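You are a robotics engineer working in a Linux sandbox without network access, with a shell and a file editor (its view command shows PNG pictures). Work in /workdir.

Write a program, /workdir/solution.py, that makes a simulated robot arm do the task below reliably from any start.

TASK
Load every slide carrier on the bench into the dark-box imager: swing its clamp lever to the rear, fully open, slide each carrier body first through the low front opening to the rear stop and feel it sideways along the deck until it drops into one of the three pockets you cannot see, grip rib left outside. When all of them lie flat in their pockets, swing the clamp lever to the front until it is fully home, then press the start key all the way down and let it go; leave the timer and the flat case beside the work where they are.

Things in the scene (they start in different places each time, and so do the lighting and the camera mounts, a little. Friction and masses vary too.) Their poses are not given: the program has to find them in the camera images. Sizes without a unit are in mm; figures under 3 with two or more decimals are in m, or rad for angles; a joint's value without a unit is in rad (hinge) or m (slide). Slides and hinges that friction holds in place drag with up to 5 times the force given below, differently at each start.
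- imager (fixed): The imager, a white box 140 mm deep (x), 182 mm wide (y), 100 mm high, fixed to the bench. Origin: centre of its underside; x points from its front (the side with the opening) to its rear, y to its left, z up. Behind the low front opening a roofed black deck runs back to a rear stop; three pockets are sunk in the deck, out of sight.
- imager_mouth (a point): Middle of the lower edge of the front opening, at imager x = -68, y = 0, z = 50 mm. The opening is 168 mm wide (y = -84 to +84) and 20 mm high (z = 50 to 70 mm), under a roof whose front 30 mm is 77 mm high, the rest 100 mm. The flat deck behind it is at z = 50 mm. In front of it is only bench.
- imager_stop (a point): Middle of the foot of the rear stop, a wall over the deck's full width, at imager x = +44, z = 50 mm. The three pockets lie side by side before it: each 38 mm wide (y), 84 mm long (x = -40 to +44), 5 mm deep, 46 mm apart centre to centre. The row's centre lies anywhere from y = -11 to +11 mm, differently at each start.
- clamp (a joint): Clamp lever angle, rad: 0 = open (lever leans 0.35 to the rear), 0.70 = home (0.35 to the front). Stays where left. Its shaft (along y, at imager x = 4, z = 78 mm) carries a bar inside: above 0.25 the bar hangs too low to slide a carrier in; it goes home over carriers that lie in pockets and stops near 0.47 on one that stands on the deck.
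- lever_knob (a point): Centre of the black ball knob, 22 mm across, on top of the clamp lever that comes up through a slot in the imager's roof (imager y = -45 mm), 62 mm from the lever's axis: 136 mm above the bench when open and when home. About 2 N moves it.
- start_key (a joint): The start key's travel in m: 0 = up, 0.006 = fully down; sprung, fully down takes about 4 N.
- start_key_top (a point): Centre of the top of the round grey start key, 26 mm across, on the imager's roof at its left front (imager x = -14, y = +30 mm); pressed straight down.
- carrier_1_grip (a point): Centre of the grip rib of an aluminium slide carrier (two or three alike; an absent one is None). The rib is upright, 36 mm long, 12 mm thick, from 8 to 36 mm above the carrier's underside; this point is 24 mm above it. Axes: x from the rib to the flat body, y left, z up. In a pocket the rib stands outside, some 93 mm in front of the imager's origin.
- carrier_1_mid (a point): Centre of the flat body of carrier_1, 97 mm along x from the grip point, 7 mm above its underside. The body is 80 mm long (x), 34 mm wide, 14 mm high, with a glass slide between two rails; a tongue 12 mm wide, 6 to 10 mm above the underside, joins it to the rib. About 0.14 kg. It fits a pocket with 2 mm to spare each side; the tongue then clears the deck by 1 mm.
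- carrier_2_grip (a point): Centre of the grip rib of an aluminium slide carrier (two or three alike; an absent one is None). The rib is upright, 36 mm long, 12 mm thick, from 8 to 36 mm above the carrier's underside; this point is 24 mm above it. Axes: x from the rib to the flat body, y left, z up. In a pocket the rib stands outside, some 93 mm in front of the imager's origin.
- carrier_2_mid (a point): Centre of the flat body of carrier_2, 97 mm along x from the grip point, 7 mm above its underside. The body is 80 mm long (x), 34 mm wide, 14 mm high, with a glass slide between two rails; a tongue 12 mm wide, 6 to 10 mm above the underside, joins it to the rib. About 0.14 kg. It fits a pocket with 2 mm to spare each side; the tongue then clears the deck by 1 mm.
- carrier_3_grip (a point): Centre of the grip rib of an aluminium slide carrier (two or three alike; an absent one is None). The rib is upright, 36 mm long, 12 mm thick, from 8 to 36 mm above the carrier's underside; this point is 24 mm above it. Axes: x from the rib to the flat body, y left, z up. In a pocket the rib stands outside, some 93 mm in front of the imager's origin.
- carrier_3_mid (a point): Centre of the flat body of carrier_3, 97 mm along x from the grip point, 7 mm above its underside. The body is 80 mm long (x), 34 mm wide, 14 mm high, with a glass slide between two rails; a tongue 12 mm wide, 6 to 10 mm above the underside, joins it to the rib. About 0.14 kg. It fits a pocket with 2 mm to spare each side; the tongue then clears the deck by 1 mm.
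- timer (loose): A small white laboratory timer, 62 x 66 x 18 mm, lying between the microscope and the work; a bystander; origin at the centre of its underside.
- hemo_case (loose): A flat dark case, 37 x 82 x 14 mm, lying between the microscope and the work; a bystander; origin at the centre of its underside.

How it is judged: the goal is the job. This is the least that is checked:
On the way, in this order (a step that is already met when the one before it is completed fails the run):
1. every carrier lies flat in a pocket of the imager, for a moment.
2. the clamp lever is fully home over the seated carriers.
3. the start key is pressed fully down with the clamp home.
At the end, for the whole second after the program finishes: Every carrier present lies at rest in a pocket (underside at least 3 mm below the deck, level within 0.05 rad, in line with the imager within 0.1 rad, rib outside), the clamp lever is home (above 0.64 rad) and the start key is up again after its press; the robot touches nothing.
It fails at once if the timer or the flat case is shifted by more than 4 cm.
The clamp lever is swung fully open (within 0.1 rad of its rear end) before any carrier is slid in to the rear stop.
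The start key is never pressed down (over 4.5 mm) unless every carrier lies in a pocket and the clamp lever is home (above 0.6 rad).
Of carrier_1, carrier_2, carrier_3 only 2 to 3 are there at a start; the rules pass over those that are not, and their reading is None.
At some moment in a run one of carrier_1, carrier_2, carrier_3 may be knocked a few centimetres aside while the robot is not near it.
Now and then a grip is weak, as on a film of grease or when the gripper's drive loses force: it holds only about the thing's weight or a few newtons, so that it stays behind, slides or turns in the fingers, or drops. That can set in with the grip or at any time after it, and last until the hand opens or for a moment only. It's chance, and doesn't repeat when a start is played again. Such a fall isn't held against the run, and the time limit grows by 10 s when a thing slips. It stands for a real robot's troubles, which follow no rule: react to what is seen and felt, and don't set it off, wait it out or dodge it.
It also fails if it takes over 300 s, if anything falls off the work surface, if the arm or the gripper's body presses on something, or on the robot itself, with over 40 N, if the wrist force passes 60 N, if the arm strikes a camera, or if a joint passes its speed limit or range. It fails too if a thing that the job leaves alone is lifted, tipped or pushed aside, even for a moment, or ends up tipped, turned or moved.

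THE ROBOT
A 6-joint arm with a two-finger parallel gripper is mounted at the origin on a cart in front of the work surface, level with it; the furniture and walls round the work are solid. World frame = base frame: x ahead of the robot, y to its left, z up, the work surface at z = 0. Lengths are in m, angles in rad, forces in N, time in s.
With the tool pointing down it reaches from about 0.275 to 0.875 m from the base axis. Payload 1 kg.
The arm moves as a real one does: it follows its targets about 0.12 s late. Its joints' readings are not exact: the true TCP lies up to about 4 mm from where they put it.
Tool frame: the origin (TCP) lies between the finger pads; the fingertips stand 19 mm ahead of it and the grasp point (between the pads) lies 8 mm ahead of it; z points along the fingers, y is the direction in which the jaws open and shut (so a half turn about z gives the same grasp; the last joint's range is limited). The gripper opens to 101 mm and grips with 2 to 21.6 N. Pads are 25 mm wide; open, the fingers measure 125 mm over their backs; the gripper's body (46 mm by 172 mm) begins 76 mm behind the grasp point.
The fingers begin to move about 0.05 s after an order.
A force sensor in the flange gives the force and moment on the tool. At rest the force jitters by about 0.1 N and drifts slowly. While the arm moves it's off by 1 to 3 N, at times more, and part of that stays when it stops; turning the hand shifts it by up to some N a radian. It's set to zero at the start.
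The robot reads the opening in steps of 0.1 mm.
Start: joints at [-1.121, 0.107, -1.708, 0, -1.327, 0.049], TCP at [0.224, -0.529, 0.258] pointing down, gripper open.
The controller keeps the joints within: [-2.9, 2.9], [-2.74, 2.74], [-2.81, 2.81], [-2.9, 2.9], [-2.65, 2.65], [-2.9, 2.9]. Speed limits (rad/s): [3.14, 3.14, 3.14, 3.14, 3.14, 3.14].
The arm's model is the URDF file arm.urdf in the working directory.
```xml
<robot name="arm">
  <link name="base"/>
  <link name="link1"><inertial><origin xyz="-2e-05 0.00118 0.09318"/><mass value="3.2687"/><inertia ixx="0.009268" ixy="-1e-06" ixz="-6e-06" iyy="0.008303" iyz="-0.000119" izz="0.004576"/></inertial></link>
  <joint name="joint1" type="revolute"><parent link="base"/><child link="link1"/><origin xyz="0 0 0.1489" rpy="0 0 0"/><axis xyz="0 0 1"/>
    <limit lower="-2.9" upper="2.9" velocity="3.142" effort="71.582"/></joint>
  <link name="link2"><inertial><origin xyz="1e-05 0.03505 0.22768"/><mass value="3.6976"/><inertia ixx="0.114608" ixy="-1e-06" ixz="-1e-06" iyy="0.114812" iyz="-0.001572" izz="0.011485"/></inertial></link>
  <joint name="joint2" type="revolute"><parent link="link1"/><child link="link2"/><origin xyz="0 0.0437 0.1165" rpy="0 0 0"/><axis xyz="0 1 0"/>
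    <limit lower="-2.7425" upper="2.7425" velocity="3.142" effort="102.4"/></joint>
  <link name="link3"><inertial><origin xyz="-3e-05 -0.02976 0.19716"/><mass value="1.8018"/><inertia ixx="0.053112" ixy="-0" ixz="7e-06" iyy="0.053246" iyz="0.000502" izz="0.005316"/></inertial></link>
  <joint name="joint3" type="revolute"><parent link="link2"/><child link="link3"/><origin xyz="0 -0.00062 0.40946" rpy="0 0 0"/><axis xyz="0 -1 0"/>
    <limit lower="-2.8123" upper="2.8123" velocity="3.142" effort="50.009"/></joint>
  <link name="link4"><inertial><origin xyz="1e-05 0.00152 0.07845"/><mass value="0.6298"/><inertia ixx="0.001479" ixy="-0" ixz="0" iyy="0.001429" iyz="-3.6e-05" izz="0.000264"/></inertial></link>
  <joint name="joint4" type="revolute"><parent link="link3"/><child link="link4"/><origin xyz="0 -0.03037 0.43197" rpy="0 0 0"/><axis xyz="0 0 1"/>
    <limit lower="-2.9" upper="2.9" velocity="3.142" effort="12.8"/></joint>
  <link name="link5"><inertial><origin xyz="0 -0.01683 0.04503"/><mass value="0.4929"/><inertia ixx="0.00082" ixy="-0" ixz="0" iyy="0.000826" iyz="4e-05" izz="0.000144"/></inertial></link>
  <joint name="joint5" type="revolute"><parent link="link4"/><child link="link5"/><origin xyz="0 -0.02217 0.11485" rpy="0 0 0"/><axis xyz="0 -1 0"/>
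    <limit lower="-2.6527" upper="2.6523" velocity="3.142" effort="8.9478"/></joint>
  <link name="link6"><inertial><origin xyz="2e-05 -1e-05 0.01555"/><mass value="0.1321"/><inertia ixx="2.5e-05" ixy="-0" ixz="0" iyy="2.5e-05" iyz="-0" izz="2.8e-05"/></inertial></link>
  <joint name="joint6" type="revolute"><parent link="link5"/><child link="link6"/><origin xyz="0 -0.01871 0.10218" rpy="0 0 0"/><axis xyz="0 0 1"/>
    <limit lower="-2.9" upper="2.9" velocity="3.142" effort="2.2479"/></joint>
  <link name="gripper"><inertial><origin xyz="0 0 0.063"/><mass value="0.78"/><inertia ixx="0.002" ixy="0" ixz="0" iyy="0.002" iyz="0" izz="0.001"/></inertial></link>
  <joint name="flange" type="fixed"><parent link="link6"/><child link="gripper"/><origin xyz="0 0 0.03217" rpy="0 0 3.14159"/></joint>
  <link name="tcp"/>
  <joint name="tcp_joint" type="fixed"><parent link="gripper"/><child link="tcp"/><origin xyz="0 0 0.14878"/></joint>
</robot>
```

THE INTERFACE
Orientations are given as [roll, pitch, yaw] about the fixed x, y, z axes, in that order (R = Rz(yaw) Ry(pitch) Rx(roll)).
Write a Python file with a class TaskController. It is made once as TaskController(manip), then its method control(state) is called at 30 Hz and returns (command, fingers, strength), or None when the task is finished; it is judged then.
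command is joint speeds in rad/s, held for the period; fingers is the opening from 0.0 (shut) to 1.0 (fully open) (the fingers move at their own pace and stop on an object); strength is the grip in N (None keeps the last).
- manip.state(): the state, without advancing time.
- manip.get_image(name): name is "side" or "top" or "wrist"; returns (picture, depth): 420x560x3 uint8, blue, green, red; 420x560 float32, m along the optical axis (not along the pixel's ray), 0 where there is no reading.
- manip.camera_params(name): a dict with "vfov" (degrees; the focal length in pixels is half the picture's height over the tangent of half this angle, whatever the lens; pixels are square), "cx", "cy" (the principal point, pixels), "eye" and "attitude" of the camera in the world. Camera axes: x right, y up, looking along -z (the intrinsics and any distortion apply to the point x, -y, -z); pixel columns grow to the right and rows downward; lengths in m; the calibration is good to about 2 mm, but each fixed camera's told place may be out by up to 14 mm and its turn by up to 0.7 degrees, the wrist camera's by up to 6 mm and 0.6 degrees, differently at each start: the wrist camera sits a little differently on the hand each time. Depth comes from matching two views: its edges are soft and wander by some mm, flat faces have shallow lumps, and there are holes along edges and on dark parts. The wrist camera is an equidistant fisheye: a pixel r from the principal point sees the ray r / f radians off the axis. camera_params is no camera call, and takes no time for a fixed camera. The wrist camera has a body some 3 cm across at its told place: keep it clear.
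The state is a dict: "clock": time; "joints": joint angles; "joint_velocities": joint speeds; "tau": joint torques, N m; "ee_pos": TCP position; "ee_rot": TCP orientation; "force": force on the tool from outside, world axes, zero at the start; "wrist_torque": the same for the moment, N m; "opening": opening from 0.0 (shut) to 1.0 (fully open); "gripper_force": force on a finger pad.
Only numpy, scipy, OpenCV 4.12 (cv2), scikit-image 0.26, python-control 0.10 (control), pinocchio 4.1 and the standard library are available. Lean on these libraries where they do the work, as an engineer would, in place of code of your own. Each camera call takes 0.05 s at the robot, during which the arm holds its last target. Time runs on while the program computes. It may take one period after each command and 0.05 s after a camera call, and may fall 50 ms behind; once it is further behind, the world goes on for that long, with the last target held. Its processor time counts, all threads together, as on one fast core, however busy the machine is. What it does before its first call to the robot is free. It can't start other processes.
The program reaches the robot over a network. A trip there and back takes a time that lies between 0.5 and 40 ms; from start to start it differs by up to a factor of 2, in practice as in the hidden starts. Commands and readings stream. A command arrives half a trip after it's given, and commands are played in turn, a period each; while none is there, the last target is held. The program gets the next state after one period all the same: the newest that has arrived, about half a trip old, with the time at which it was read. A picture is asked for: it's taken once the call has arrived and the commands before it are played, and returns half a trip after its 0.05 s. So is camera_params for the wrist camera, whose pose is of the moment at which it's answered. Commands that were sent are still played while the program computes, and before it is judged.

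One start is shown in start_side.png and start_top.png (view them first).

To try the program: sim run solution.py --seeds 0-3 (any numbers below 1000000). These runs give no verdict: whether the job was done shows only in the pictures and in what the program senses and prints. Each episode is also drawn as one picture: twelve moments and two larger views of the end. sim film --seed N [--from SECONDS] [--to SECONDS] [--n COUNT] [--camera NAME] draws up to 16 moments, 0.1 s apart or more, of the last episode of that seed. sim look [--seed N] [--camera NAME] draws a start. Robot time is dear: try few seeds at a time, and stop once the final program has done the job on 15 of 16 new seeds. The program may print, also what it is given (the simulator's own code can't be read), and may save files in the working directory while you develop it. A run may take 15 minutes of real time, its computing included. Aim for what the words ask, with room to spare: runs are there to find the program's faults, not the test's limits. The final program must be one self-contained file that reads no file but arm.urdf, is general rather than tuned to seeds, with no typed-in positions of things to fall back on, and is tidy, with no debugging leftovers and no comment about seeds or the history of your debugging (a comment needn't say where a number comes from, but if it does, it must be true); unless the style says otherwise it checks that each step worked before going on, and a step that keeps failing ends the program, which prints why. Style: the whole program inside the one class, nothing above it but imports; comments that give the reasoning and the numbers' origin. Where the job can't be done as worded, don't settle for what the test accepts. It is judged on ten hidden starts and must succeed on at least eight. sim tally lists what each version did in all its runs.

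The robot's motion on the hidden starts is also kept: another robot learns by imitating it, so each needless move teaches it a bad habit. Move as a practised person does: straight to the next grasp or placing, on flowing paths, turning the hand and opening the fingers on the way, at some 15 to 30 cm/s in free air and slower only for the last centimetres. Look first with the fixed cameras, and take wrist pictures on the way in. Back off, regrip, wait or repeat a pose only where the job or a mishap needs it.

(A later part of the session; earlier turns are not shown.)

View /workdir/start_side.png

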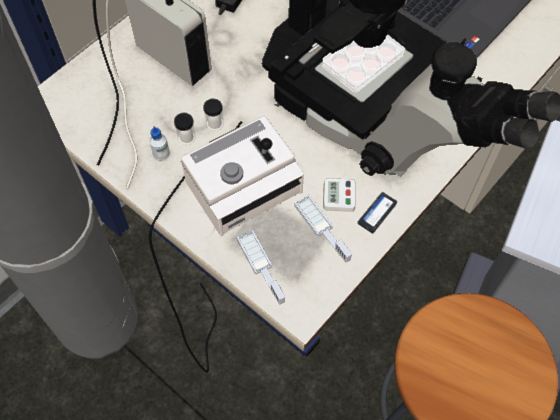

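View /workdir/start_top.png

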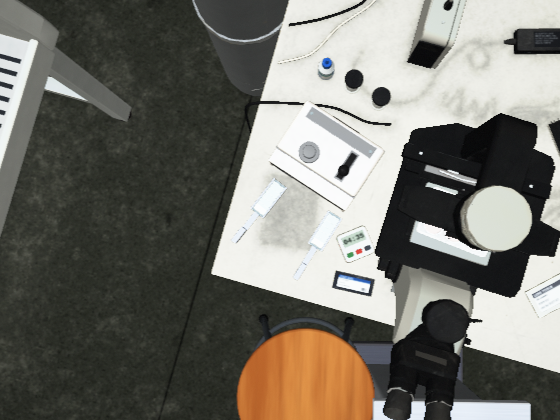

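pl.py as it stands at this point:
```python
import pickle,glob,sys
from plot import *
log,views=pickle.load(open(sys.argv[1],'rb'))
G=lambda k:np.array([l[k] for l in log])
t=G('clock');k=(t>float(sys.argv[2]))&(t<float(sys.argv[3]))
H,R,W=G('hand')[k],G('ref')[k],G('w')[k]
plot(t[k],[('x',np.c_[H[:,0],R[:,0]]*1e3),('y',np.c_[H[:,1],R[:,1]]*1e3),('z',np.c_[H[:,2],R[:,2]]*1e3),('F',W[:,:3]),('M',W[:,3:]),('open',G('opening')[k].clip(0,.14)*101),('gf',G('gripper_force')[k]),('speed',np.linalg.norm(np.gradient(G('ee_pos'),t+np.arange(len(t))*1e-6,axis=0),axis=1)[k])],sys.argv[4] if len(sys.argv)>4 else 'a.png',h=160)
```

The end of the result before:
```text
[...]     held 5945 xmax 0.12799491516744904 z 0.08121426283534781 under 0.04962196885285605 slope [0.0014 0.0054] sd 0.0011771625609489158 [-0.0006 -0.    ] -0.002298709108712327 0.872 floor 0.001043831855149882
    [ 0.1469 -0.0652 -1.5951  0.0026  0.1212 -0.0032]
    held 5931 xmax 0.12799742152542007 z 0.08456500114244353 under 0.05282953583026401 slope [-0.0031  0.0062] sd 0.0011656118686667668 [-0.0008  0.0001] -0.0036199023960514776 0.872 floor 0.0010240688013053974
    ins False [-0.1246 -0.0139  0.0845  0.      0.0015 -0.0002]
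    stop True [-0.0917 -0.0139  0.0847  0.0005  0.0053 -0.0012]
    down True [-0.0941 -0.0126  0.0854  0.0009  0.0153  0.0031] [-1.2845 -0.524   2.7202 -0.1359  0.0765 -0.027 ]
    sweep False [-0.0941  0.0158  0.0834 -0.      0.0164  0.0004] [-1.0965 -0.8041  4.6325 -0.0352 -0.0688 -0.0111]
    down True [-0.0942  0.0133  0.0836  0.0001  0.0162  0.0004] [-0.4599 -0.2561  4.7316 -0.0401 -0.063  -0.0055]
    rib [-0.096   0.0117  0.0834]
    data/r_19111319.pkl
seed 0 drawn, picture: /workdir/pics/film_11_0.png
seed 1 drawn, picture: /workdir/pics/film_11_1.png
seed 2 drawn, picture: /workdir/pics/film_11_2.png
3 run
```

```bash
cd /workdir; python3 pl.py data/r_19109716.pkl 14 27 a.png;python3 pl.py data/r_19111319.pkl 14 27 b.png; python3 pl.py data/r_19111319.pkl 0 15 c.png
```

View /workdir/a.png

View /workdir/b.png

View /workdir/c.png

View /workdir/pics/film_11_0.png

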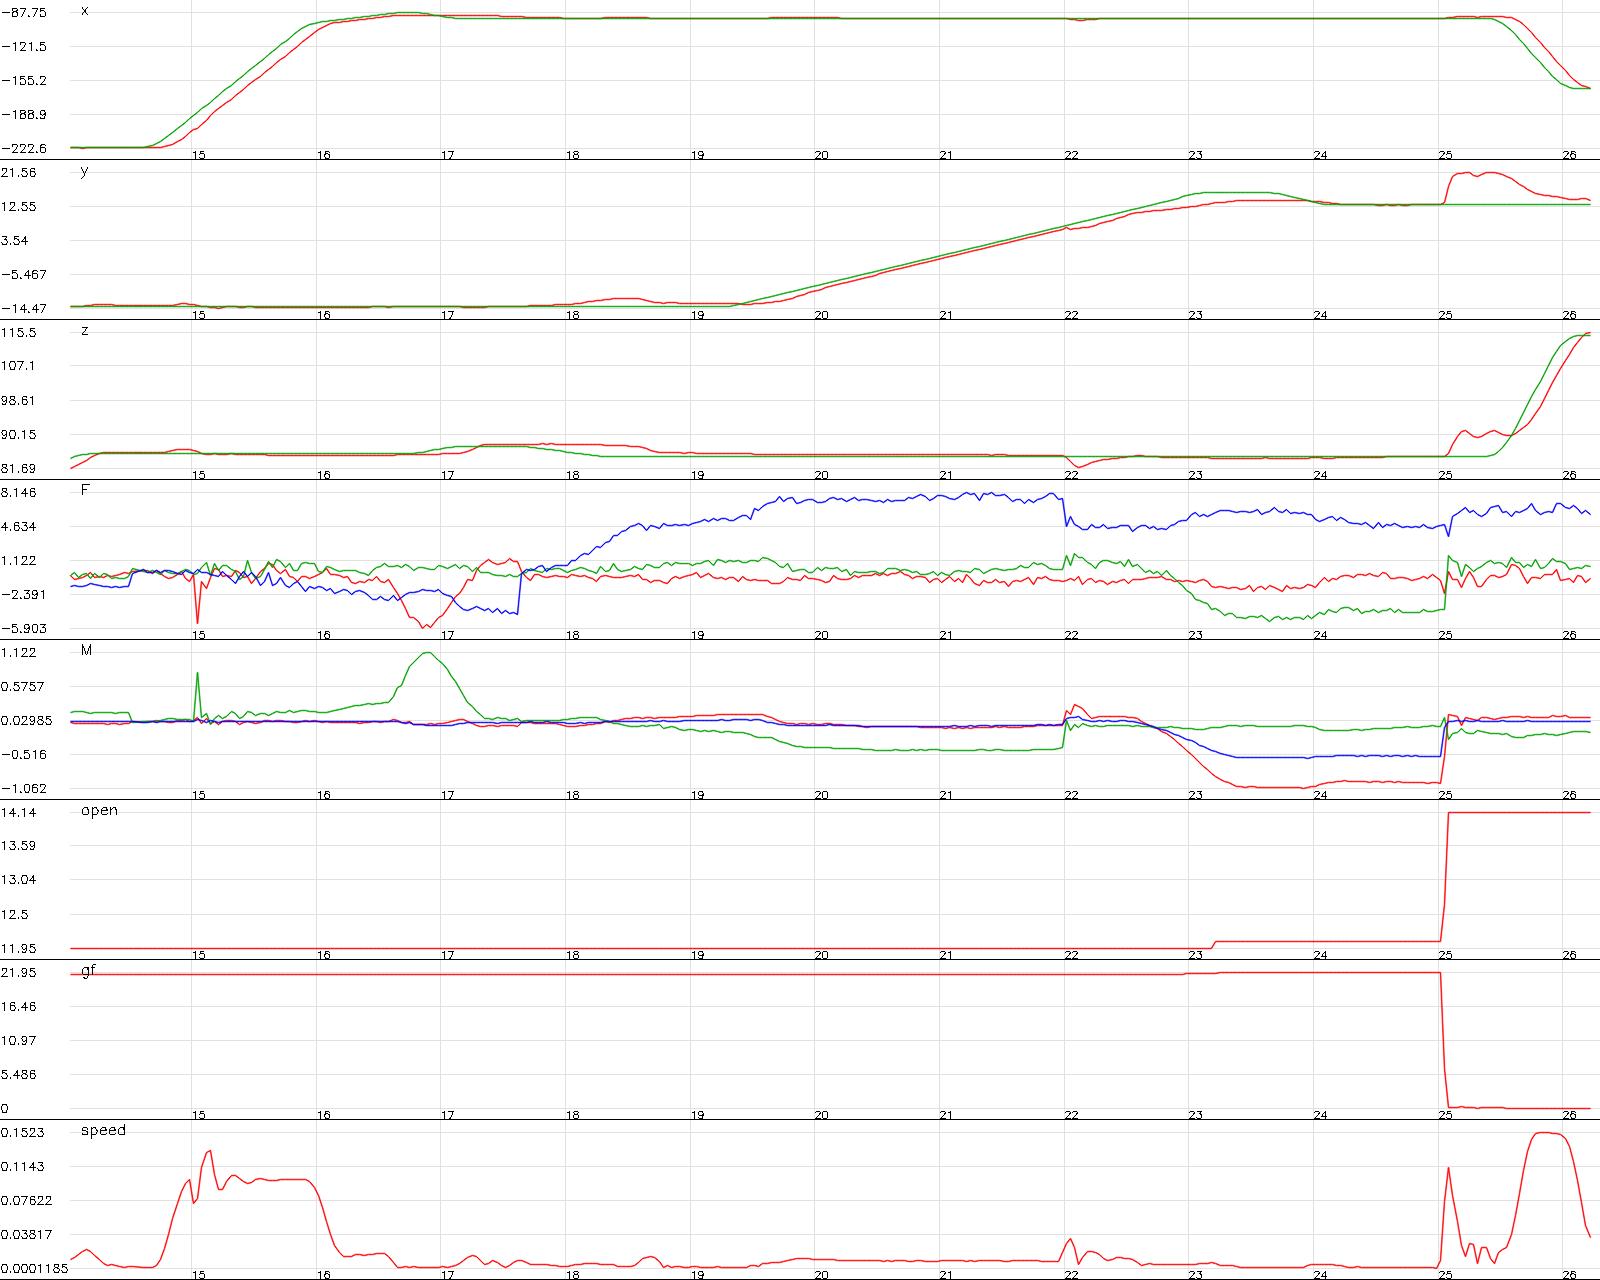

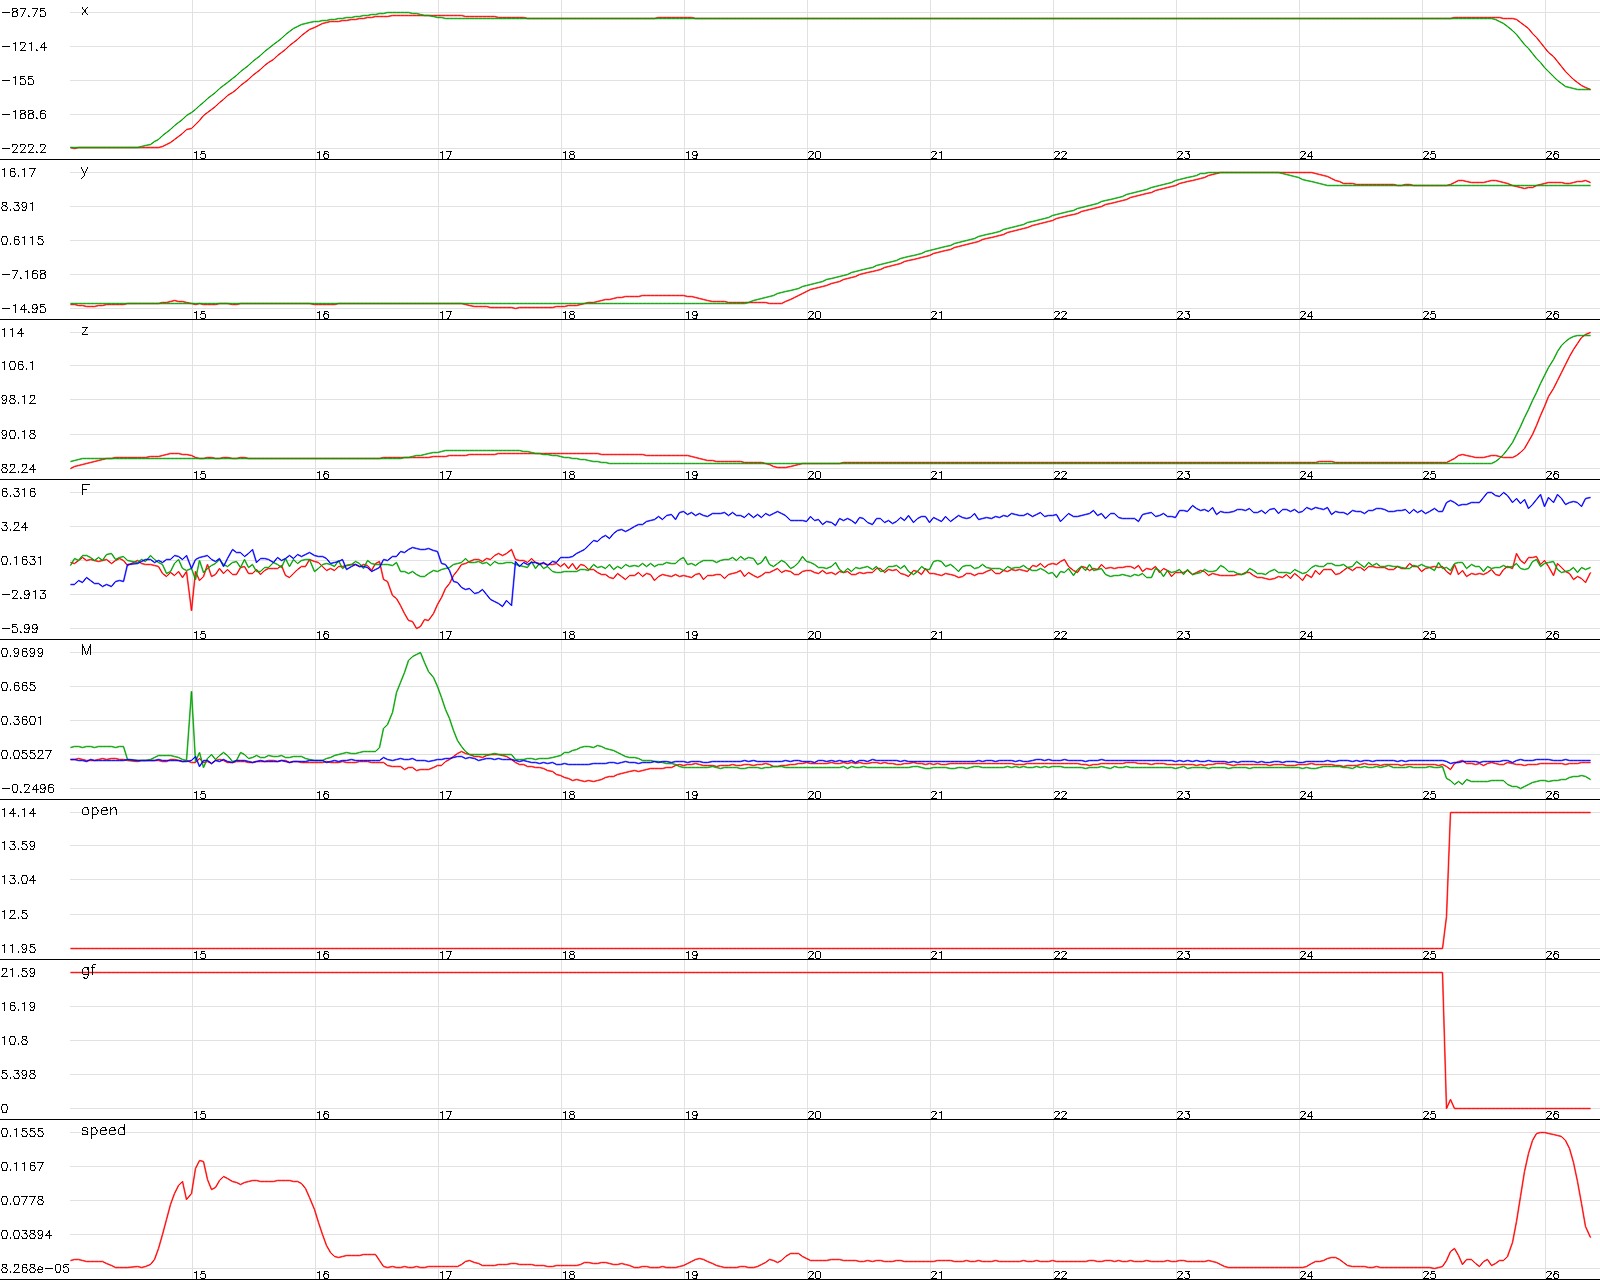

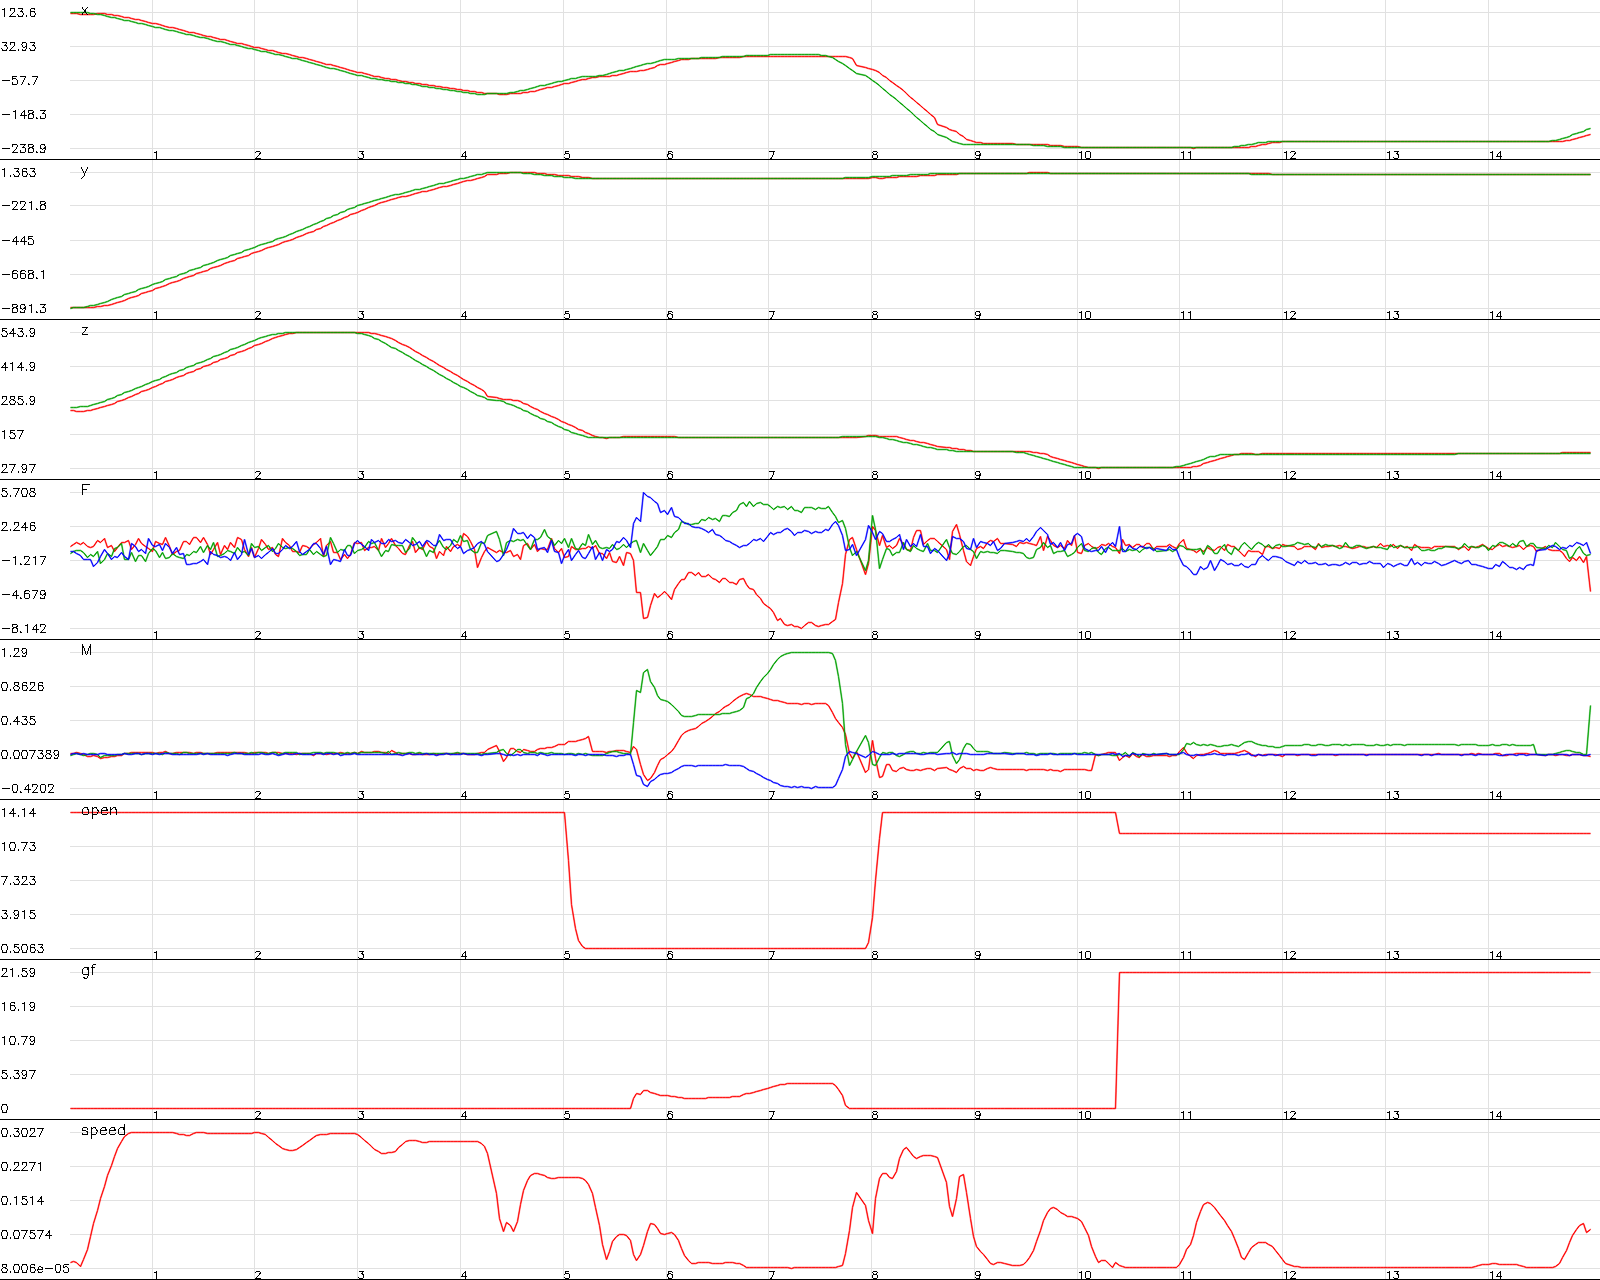

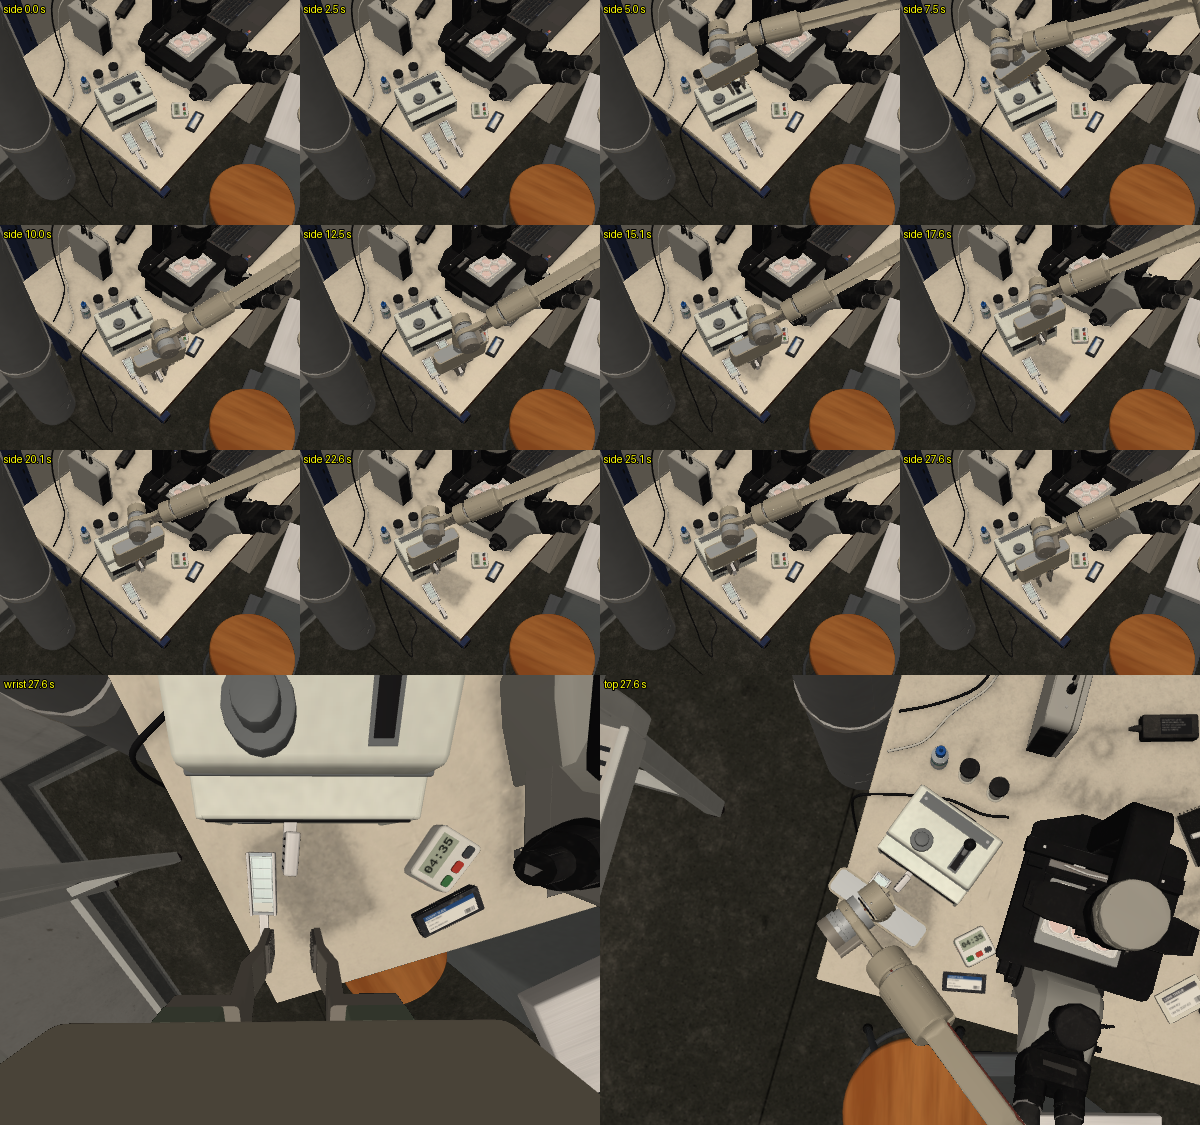

